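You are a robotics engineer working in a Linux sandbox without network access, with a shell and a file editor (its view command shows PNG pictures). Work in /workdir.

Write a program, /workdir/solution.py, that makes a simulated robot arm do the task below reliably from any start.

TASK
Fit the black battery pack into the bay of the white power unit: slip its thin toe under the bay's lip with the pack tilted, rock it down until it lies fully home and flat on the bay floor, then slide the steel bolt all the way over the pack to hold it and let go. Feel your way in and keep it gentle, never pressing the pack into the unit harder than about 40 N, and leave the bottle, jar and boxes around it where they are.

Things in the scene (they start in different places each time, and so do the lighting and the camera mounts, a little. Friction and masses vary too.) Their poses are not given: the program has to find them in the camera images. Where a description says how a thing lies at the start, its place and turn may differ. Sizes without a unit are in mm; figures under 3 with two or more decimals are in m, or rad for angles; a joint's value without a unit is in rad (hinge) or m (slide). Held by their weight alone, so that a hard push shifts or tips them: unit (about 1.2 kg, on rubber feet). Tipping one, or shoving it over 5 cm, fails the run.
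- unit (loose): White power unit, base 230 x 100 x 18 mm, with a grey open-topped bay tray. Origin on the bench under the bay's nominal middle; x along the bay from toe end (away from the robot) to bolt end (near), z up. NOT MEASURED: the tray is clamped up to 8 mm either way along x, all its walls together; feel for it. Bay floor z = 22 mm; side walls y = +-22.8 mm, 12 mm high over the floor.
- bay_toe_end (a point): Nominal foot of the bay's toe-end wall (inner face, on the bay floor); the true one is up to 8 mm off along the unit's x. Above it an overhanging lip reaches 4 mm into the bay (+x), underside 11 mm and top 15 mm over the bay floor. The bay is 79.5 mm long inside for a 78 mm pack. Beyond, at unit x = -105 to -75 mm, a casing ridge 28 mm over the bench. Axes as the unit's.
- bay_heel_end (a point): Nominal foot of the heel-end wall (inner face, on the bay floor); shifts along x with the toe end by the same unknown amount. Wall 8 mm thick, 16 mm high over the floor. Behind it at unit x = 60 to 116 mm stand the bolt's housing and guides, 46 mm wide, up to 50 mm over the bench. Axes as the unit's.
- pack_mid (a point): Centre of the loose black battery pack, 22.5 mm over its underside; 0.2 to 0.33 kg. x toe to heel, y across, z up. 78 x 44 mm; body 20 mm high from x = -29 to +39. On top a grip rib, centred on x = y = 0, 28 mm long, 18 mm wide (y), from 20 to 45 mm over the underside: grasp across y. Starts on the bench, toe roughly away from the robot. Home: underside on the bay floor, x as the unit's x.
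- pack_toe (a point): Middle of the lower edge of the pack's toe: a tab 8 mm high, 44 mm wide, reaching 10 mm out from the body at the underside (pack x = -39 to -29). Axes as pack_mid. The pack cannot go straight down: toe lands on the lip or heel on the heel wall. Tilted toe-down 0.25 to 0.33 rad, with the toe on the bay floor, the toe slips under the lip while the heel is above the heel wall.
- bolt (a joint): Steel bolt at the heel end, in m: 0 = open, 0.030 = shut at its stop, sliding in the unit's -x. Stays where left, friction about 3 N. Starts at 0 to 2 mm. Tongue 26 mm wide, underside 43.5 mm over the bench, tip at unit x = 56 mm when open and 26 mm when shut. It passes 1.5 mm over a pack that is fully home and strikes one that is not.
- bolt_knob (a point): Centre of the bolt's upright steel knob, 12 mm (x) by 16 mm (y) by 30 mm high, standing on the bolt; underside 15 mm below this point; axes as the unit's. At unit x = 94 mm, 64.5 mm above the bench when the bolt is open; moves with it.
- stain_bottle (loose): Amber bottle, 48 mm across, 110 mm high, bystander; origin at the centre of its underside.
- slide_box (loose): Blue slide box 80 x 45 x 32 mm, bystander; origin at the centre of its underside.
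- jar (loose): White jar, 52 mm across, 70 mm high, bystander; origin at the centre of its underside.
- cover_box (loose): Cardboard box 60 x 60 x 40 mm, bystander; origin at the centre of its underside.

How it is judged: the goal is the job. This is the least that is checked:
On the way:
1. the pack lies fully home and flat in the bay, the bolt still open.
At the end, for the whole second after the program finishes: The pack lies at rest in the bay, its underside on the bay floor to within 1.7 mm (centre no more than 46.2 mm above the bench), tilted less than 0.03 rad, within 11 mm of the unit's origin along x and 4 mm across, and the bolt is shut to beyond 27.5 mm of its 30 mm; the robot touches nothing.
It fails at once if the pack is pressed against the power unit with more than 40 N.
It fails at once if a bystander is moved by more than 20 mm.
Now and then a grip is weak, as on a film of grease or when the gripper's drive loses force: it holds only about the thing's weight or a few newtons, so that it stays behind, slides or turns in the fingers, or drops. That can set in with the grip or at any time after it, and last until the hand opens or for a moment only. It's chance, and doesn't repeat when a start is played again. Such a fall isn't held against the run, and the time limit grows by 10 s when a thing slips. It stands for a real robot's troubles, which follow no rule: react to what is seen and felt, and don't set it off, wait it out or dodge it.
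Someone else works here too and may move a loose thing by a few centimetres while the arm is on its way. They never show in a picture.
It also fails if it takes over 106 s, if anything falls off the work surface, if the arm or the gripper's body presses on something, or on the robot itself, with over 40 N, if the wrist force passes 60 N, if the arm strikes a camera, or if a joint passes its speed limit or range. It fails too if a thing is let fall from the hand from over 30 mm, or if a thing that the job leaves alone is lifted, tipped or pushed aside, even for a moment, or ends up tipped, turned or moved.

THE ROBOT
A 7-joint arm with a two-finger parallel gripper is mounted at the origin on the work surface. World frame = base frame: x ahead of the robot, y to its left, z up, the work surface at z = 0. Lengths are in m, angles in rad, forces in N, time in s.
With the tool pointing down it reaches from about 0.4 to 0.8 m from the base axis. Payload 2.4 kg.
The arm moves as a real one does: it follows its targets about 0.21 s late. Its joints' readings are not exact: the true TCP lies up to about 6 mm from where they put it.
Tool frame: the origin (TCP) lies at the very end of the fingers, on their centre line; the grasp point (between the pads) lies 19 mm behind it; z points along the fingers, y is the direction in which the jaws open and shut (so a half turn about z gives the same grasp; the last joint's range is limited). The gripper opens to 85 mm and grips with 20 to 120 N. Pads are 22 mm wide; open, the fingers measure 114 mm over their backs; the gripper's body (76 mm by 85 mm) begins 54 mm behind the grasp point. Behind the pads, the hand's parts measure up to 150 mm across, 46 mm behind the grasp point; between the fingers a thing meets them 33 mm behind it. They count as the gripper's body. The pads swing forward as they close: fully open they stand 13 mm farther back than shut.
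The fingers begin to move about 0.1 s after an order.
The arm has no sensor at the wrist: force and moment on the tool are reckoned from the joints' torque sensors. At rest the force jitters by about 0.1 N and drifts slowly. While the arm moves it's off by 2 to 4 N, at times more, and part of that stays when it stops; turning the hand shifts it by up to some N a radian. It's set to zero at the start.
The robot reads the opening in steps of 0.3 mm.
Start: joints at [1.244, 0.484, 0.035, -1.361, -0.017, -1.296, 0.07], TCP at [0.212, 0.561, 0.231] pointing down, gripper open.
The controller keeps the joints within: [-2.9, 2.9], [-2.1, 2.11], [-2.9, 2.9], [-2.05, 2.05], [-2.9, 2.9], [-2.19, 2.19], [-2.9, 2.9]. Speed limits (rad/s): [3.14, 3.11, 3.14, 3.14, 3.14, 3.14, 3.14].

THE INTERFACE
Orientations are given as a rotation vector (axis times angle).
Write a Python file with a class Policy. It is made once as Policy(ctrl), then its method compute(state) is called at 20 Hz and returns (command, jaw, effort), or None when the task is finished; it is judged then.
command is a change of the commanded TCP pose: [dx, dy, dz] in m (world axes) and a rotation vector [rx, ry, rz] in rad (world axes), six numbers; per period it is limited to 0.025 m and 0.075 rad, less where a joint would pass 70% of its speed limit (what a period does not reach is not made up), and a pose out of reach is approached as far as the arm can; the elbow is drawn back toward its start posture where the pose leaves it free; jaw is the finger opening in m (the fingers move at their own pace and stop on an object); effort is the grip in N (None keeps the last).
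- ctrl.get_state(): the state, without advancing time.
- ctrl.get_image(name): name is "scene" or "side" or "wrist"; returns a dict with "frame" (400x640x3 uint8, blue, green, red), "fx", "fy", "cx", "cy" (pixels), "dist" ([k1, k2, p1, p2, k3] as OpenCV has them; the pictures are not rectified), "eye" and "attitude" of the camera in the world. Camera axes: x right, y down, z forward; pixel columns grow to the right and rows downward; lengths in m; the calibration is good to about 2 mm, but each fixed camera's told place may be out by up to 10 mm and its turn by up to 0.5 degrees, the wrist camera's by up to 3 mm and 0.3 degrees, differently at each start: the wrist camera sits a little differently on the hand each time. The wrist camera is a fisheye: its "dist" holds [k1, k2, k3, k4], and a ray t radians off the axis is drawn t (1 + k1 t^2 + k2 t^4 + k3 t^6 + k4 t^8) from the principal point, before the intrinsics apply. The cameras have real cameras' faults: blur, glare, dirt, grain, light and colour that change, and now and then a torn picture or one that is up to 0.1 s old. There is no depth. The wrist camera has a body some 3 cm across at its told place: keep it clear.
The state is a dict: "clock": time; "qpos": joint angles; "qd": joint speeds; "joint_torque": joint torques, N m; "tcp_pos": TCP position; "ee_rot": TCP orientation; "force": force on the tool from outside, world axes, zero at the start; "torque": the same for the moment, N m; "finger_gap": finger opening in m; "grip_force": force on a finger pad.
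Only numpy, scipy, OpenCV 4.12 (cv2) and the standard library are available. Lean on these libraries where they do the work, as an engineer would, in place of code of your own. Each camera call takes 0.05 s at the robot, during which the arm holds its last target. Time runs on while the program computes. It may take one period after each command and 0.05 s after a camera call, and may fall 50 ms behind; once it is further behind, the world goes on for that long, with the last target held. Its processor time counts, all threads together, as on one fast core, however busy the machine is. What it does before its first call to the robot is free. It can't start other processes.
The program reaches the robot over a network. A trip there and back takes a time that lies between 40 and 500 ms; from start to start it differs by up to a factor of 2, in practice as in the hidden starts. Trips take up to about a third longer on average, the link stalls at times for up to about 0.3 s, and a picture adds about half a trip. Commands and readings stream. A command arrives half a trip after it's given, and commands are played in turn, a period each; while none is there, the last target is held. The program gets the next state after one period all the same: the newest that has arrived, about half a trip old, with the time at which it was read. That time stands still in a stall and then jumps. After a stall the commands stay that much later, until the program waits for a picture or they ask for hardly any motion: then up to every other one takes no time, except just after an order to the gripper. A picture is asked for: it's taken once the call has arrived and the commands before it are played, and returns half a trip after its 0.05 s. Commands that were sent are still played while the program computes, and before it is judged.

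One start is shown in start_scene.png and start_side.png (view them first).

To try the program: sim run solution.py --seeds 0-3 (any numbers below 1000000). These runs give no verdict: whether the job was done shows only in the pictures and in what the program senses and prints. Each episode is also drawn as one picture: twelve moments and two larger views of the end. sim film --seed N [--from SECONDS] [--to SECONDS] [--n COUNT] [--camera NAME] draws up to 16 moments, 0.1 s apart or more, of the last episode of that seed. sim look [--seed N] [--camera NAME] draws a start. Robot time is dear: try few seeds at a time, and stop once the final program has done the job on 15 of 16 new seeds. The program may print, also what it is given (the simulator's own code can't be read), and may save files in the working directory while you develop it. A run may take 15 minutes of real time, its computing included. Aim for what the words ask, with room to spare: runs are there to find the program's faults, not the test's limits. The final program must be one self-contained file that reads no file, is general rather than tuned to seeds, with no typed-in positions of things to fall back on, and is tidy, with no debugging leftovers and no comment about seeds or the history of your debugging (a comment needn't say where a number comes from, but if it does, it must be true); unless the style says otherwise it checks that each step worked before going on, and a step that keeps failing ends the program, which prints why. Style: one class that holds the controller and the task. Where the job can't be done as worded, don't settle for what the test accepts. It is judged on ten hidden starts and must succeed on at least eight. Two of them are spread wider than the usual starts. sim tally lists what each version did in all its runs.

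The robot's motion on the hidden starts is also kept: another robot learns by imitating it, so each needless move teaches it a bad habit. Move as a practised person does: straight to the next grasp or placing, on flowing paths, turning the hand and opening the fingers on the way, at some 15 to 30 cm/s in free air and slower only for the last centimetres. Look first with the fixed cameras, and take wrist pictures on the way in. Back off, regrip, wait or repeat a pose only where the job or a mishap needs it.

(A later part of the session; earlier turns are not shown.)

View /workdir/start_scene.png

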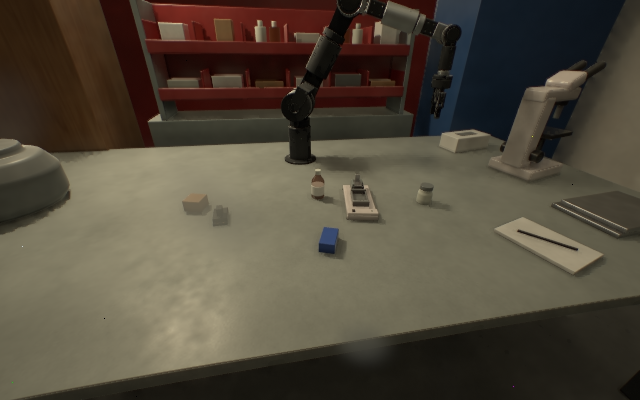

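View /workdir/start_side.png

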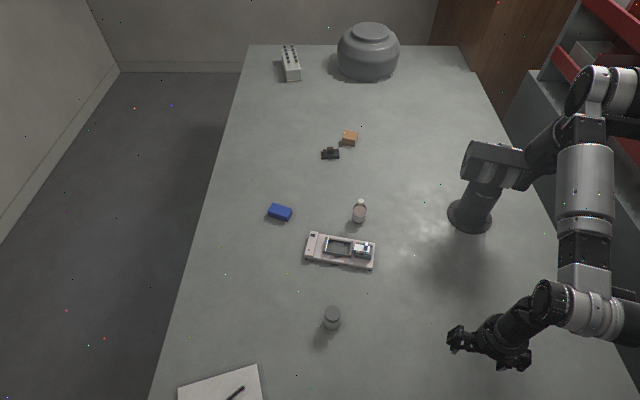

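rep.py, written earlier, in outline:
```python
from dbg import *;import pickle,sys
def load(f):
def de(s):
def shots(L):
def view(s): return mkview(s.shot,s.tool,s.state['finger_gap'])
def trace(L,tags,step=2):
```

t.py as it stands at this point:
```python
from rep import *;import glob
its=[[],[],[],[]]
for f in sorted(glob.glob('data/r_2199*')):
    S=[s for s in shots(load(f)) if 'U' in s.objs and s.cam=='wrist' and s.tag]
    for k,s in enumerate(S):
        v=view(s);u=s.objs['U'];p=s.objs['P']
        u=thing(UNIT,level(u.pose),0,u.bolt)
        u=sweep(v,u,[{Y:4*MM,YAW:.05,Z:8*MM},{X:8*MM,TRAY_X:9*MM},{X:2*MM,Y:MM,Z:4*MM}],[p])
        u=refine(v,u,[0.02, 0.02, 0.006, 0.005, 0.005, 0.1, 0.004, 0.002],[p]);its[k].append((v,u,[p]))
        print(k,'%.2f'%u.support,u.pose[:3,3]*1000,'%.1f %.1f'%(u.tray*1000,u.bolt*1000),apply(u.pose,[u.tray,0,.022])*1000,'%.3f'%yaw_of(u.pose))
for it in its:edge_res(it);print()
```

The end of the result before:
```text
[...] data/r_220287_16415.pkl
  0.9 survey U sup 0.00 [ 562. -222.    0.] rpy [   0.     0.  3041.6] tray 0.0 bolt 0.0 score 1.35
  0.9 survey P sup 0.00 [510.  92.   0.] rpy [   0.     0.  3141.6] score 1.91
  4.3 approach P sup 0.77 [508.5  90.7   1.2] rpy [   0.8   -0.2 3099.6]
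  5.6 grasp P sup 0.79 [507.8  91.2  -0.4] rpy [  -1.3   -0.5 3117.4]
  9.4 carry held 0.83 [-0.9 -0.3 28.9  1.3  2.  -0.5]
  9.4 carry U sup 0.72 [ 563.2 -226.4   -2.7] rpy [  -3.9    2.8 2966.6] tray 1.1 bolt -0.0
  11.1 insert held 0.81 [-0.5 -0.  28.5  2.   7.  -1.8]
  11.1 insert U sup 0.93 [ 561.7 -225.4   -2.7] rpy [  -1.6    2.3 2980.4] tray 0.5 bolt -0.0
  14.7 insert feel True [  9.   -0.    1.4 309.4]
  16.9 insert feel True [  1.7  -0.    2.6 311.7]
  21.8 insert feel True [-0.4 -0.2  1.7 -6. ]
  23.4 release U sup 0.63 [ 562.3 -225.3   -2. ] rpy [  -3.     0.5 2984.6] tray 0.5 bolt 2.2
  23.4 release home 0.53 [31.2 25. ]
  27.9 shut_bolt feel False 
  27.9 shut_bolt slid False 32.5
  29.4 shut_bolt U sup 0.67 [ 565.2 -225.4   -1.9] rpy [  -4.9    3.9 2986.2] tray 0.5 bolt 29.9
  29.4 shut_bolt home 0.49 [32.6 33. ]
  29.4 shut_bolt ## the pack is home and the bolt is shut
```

```bash
cd /workdir; cat > t.py <<'E'
from rep import *;import glob
fs=[]
for s in shots(load('data/r_220287_16414.pkl'))[3:6]:
    v=view(s);fs.append(overlay(v,list(s.objs.values()),(480,480)))
fs.append(cv2.resize(cv2.convertScaleAbs(s.shot['frame'][100:340,170:410],alpha=2),(480,480)))
for f in ('data/r_220287_16410.pkl','data/r_220287_16413.pkl'):
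    for s in shots(load(f)):
        if s.tag in('carry','insert','release','shut_bolt'):
            v=view(s);u=s.objs['U'];fs.append(overlay(v,[u,s.objs.get('P') or thing(PACK,u.pose@pose((u.tray,0,.022)))],(480,480)))
cv2.imwrite('m.png',tile(fs[:12],4))
E
python3 t.py; python3 rep.py t data/r_220287_16415.pkl insert,release,shut_bolt 4
```

View /workdir/m.png

```text
insert 10.56 [ 9.  0. 22. 31.] [  9.9 -13.1  43.8  25.5] [0. 0. 0.] 15.7 98
insert 10.79 [ 8.5  0.2 22.3 30.5] [ 8.6 -2.4 26.8 29.3] [ 0.1 -0.1  0.1] 15.7 98
insert 11.32 [ 9.1 -0.3 20.3 30.7] [ 8.2 -0.  23.6 30.3] [-0.8 -0.9 -0.1] 15.7 98
insert 11.37 [ 9.8 -1.  17.5 30.9] [ 8.3  0.  23.5 30.3] [-1.  -0.6 -0.3] 15.7 98
insert 11.73 [10.  -1.1 16.8 31. ] [ 8.  -0.1 22.9 30.4] [-1.6  0.2 -0.3] 15.7 98
insert 11.93 [10.  -1.1 15.8 31. ] [ 8.7 -0.2 21.5 30.6] [-0.8  0.1 -0.7] 15.7 98
insert 12.13 [10.  -1.1 14.3 31. ] [ 9.6 -0.9 18.9 30.8] [-1.1 -0.2 -0.6] 15.7 98
insert 12.33 [10.  -1.1 12.3 31. ] [ 9.8 -1.1 17.6 30.9] [-1.2  0.1 -0.4] 15.7 98
insert 12.53 [10.  -1.1 10.8 31. ] [10.  -1.2 16.5 30.9] [-0.3  0.  -0.1] 15.7 98
insert 12.72 [10.  -1.1  9.8 31. ] [ 9.9 -1.2 15.3 30.9] [-0.6 -1.3  0.3] 15.7 98
insert 12.93 [10.  -1.1  8.3 31. ] [ 9.7 -1.1 13.8 30.8] [-0.4 -1.2  0.2] 15.7 98
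insert 13.12 [10.  -1.1  6.3 31. ] [ 9.9 -1.2 11.9 30.9] [ 0.2 -0.9  0.6] 15.7 98
insert 13.28 [10.  -1.1  5.3 31. ] [ 9.9 -1.2 10.8 30.9] [-0.5 -0.5  0.6] 15.7 98
insert 13.53 [10.  -1.1  3.3 31. ] [ 9.9 -1.2  9.  30.9] [-0.4 -0.2  0.7] 15.7 98
insert 13.72 [10.  -1.1  1.8 31. ] [ 9.9 -1.2  7.3 30.9] [ 0.3 -0.2 -0.2] 15.7 98
insert 13.91 [10.  -1.1  0.3 31. ] [ 9.9 -1.2  6.1 30.9] [ 0.  -0.4  0.1] 15.7 98
insert 14.12 [10.  -1.1  0.3 31. ] [ 9.9 -1.2  4.3 30.9] [-0.3 -0.3 -0.8] 15.7 98
insert 14.32 [10.  -1.1  0.3 31. ] [ 9.9 -1.2  2.8 30.9] [0.3 0.4 0.1] 15.7 98
insert 14.53 [10.  -1.1 -0.7 31. ] [10.  -1.2  1.5 30.9] [0.4 0.2 1.7] 15.7 98
insert 14.73 [10.  -1.1  0.7 31. ] [10.  -1.1  1.3 30.9] [1.1 0.1 5.1] 15.7 99
insert 14.93 [ 9.8 -1.1  2.  31. ] [10.1 -1.1  1.1 31. ] [ 1.6 -0.2  9.5] 15.7 99
insert 15.13 [ 8.4 -1.2  2.  31. ] [10.2 -1.1  1.  31. ] [ 2.3 -0.7 13.5] 15.7 100
insert 15.32 [ 6.8 -1.2  2.  31. ] [10.1 -1.1  1.2 31. ] [ 2.  -0.2  9.2] 15.7 99
insert 15.54 [ 5.2 -1.2  2.  31. ] [10.  -1.1  1.3 31. ] [1.1 0.6 5.8] 15.7 99
insert 15.73 [ 4.4 -1.2  2.  31. ] [ 8.9 -1.4  2.  30.9] [ 0.1  0.9 -0.7] 15.7 98
insert 15.93 [ 2.8 -1.2  2.  31. ] [ 6.9 -1.3  2.7 30.8] [ 0.8 -0.8 -0.2] 15.7 98
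insert 16.12 [ 2.  -1.2  2.  31. ] [ 5.6 -1.3  2.6 30.9] [ 0.6 -0.5 -0.2] 15.7 98
insert 16.32 [ 2.  -1.2  2.  31. ] [ 4.6 -1.3  2.6 30.9] [ 0.4 -0.6 -0.7] 15.7 98
insert 16.53 [ 0.8 -1.3  2.  31. ] [ 3.  -1.3  2.6 30.9] [ 0.4 -0.5 -0.6] 15.7 98
insert 16.73 [ 0.4 -1.3  2.  31. ] [ 2.8 -1.3  2.5 31.1] [ 2.6 -0.6 -0.1] 15.7 98
insert 16.93 [ 0.5 -1.3  1.9 30.7] [ 2.7 -1.3  2.6 31.2] [ 5.6 -0.9  0.4] 15.7 98
insert 17.13 [ 1.2 -1.3  1.9 29. ] [ 2.6 -1.2  2.6 31.4] [ 7.2 -0.6  1.1] 15.7 98
insert 17.33 [ 1.9 -1.2  1.9 27.1] [ 2.1 -1.1  2.2 31.2] [6.9 0.  1.1] 15.7 98
insert 17.51 [ 2.2 -1.2  1.8 24.4] [ 1.7 -1.1  1.7 30.1] [5.3 0.9 1.1] 15.7 98
insert 17.72 [ 2.  -1.2  1.7 20.9] [ 1.6 -1.2  1.7 27.9] [ 3.7  1.2 -0.1] 15.7 98
insert 17.88 [ 1.9 -1.2  1.6 17.6] [ 1.5 -1.3  1.9 25.8] [ 2.7 -0.4 -1.7] 15.7 98
insert 18.11 [ 2.  -1.2  1.5 14.5] [ 1.3 -1.1  2.5 22.3] [ 1.1 -0.5  0.1] 15.7 98
insert 18.30 [ 2.2 -1.2  1.4 11.5] [ 1.2 -0.9  2.6 19.1] [-0.2 -0.1  0.1] 15.7 98
insert 18.52 [ 2.2 -1.2  1.3  8.3] [ 1.7 -1.2  2.3 15.7] [ 0.4 -0.6 -0.5] 15.7 98
insert 18.71 [ 2.1 -1.2  1.3  4.9] [ 1.6 -1.3  2.2 12.9] [-0.4 -0.   0.7] 15.7 98
insert 18.92 [ 2.1 -1.2  1.3  2.3] [ 1.3 -1.4  2.3  9.6] [-1.5  0.2  1. ] 15.7 98
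insert 19.10 [ 2.1 -1.2  0.8  0.1] [ 1.1 -1.4  2.4  6.5] [-4.1  0.5  0.5] 15.7 98
insert 19.33 [ 2.1 -1.2  0.4  0. ] [ 0.8 -1.5  2.5  2.6] [-5.8 -1.1  1.9] 15.7 98
insert 19.52 [ 2.1 -1.2  0.4  0. ] [ 0.7 -1.4  2.5  0.4] [-5.6 -1.   1.2] 15.7 98
insert 19.73 [ 2.1 -1.2 -0.4  0. ] [ 0.7 -1.4  2.  -0.3] [-4.7 -1.2  1.6] 15.7 98
insert 19.92 [ 2.1 -1.2 -0.8  0. ] [ 0.7 -1.4  1.8 -0.4] [-4.7 -1.1  1.5] 15.7 98
insert 20.12 [ 2.1 -1.2 -0.8  0. ] [ 0.6 -1.4  1.7 -0.5] [-4.3 -1.1  1.7] 15.7 98
insert 20.32 [ 2.1 -1.2 -0.8  0. ] [ 0.6 -1.4  1.6 -0.5] [-4.3 -1.4  2. ] 15.7 98
insert 20.51 [ 2.1 -1.2 -0.8  0. ] [ 0.6 -1.4  1.7 -0.5] [-4.4 -1.2  1.5] 15.7 98
insert 20.73 [ 2.1 -1.2 -0.8  0. ] [ 0.6 -1.4  1.7 -0.6] [-4.5 -1.1  1.1] 15.7 98
insert 20.93 [ 2.1 -1.2 -0.8  0. ] [ 0.7 -1.4  1.7 -0.6] [-4.6 -1.1  0.9] 15.7 98
insert 21.13 [ 2.1 -1.2 -0.8  0. ] [ 0.7 -1.4  1.7 -0.6] [-4.6 -1.   0.7] 15.7 98
insert 21.29 [ 2.1 -1.2 -0.8  0. ] [ 0.7 -1.4  1.7 -0.6] [-4.8 -1.   1.6] 15.7 98
insert 21.50 [ 2.1 -1.2 -0.8  0. ] [ 0.7 -1.4  1.7 -0.6] [-5.  -1.   1.9] 15.7 98
insert 21.73 [ 2.1 -1.2 -0.8  0. ] [ 0.7 -1.4  1.7 -0.6] [-5.2 -1.   1.4] 15.7 98
release 21.93 [ 2.1 -1.2 -0.8  0. ] [ 0.7 -1.4  1.7 -0.6] [-5.4 -1.   1.3] 15.7 98
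release 22.02 [ 2.1 -1.2 -0.8  0. ] [ 0.7 -1.4  1.7 -0.6] [-5.6 -1.1  2.1] 15.7 98
release 22.31 [ 3.  -1.2  2.6 -0.1] [ 2.6 -1.   0.8 -0.1] [ 0.5 -0.9  3.5] 37.7 0
release 22.53 [10.1 -1.  13.2 -0.5] [ 3.1 -1.  -0.3  0.1] [ 0.5 -0.7  3.3] 50.1 0
release 22.72 [31.3 -0.6 20.2 -0.7] [ 3.  -1.3 -0.3  0.1] [ 0.2 -1.2  2.9] 50.1 0
release 22.93 [46.  -0.4 21.7 -0.7] [ 5.4 -1.5  7.9 -0.4] [0.5 0.4 3. ] 50.1 0
shut_bolt 23.58 [53.5 -0.3 20.2 -0.7] [45.6 -0.3 22.3 -0.8] [ 1.4 -0.6  1.8] 50.1 0
shut_bolt 23.80 [76.7 -0.  14.5 -0.7] [46.6 -0.5 22.2 -0.8] [-0.2 -0.6  1.8] 46.6 0
shut_bolt 24.00 [92.   0.2 10.7 -0.7] [52.6 -0.5 20.7 -0.9] [ 1.1 -0.6  2.4] 33.9 0
shut_bolt 24.20 [93.1  0.2 10.5 -0.7] [72.  -0.1 16.2 -0.7] [ 0.5 -1.2  3. ] 33.9 0
shut_bolt 24.38 [93.1  0.2 10.5 -0.7] [86.6  0.2 13.  -0.7] [1.4 0.  2.2] 33.9 0
shut_bolt 24.59 [93.1  0.2 10.5 -0.7] [91.7  0.2 11.6 -0.8] [0.8 0.1 2.4] 25.6 0
shut_bolt 24.77 [91.7  0.2 10.9 -0.7] [92.1  0.1 11.5 -0.9] [ 0.1 -0.3  5.8] 14.9 42
shut_bolt 25.00 [87.   0.1 11.3 -0.7] [92.1  0.1 11.5 -1. ] [-1.9 -0.2  5.3] 14.9 42
shut_bolt 25.14 [82.   0.  11.3 -0.7] [92.1  0.1 11.6 -1. ] [-2.4  0.2  4. ] 14.9 42
shut_bolt 25.40 [77.  -0.1 11.3 -0.7] [90.9  0.1 11.4 -0.4] [ 3.6 -2.   4.5] 14.9 42
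shut_bolt 25.60 [73.3 -0.1 11.3 -0.7] [85.3  0.1 11.4 -0.5] [ 4.1 -3.   2.2] 14.9 42
shut_bolt 25.74 [68.3 -0.2 11.3 -0.7] [81.3 -0.  11.5 -0.7] [ 3.7 -1.7  0.5] 14.9 42
shut_bolt 25.99 [65.8 -0.3 11.3 -0.7] [75.6 -0.1 11.6 -0.7] [ 4.7 -2.2 -2. ] 14.9 41
shut_bolt 26.20 [65.8 -0.3 11.3 -0.7] [70.5  0.1 11.6 -0.7] [ 4.8 -1.4 -3.8] 14.9 41
shut_bolt 26.40 [64.5 -0.3 11.3 -0.7] [66.8  0.2 11.7 -0.8] [ 4.1 -0.6 -4.6] 14.9 41
shut_bolt 26.58 [64.5 -0.3 11.3 -0.7] [66.1  0.  11.8 -0.8] [ 3.5 -0.6 -5.2] 14.9 41
shut_bolt 26.80 [63.3 -0.3 11.3 -0.7] [65.  -0.1 12.  -0.8] [ 2.6 -0.6 -5.9] 14.9 41
shut_bolt 27.00 [62.  -0.3 11.3 -0.7] [64.4 -0.3 11.9 -0.8] [ 3.  -0.4 -5.6] 14.9 41
shut_bolt 27.20 [61.  -0.4 11.3 -0.7] [63.3 -0.3 12.  -0.8] [ 2.9 -0.4 -5.2] 14.9 41
shut_bolt 27.40 [60.2 -0.4 11.3 -0.7] [62.6 -0.4 11.9 -0.8] [ 3.2 -0.3 -5.7] 14.9 41
shut_bolt 27.57 [59.3 -0.4 11.3 -0.7] [61.5 -0.5 11.9 -0.8] [ 3.4  0.  -5.8] 14.9 41
shut_bolt 27.80 [59.3 -0.4 11.3 -0.7] [60.5 -0.5 11.9 -0.8] [ 3.1  0.6 -5.3] 14.9 41
shut_bolt 28.00 [60.2 -0.4 11.3 -0.7] [59.4 -0.6 12.  -0.8] [ 2.7  0.3 -5.3] 14.9 41
shut_bolt 28.20 [60.6 -0.4 11.3 -0.7] [59.2 -0.6 11.9 -0.8] [ 3.1  0.6 -5.1] 14.9 41
shut_bolt 28.40 [60.6 -0.4 11.3 -0.7] [59.  -0.6 12.1 -0.9] [0.7 0.4 2.9] 17.5 0
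shut_bolt 28.59 [61.8 -0.3 22.6 -0.7] [58.2 -0.6 13.  -1.1] [ 0.6 -0.3  3.4] 33.9 0
shut_bolt 28.80 [64.3 -0.3 46.1 -0.7] [59.4 -0.9 12.7 -1. ] [ 1.  -0.8  2.6] 33.9 0
shut_bolt 29.00 [65.3 -0.3 55.5 -0.7] [62.5 -0.9 20.4 -0.6] [ 1.3 -0.1  1.5] 33.9 0
```

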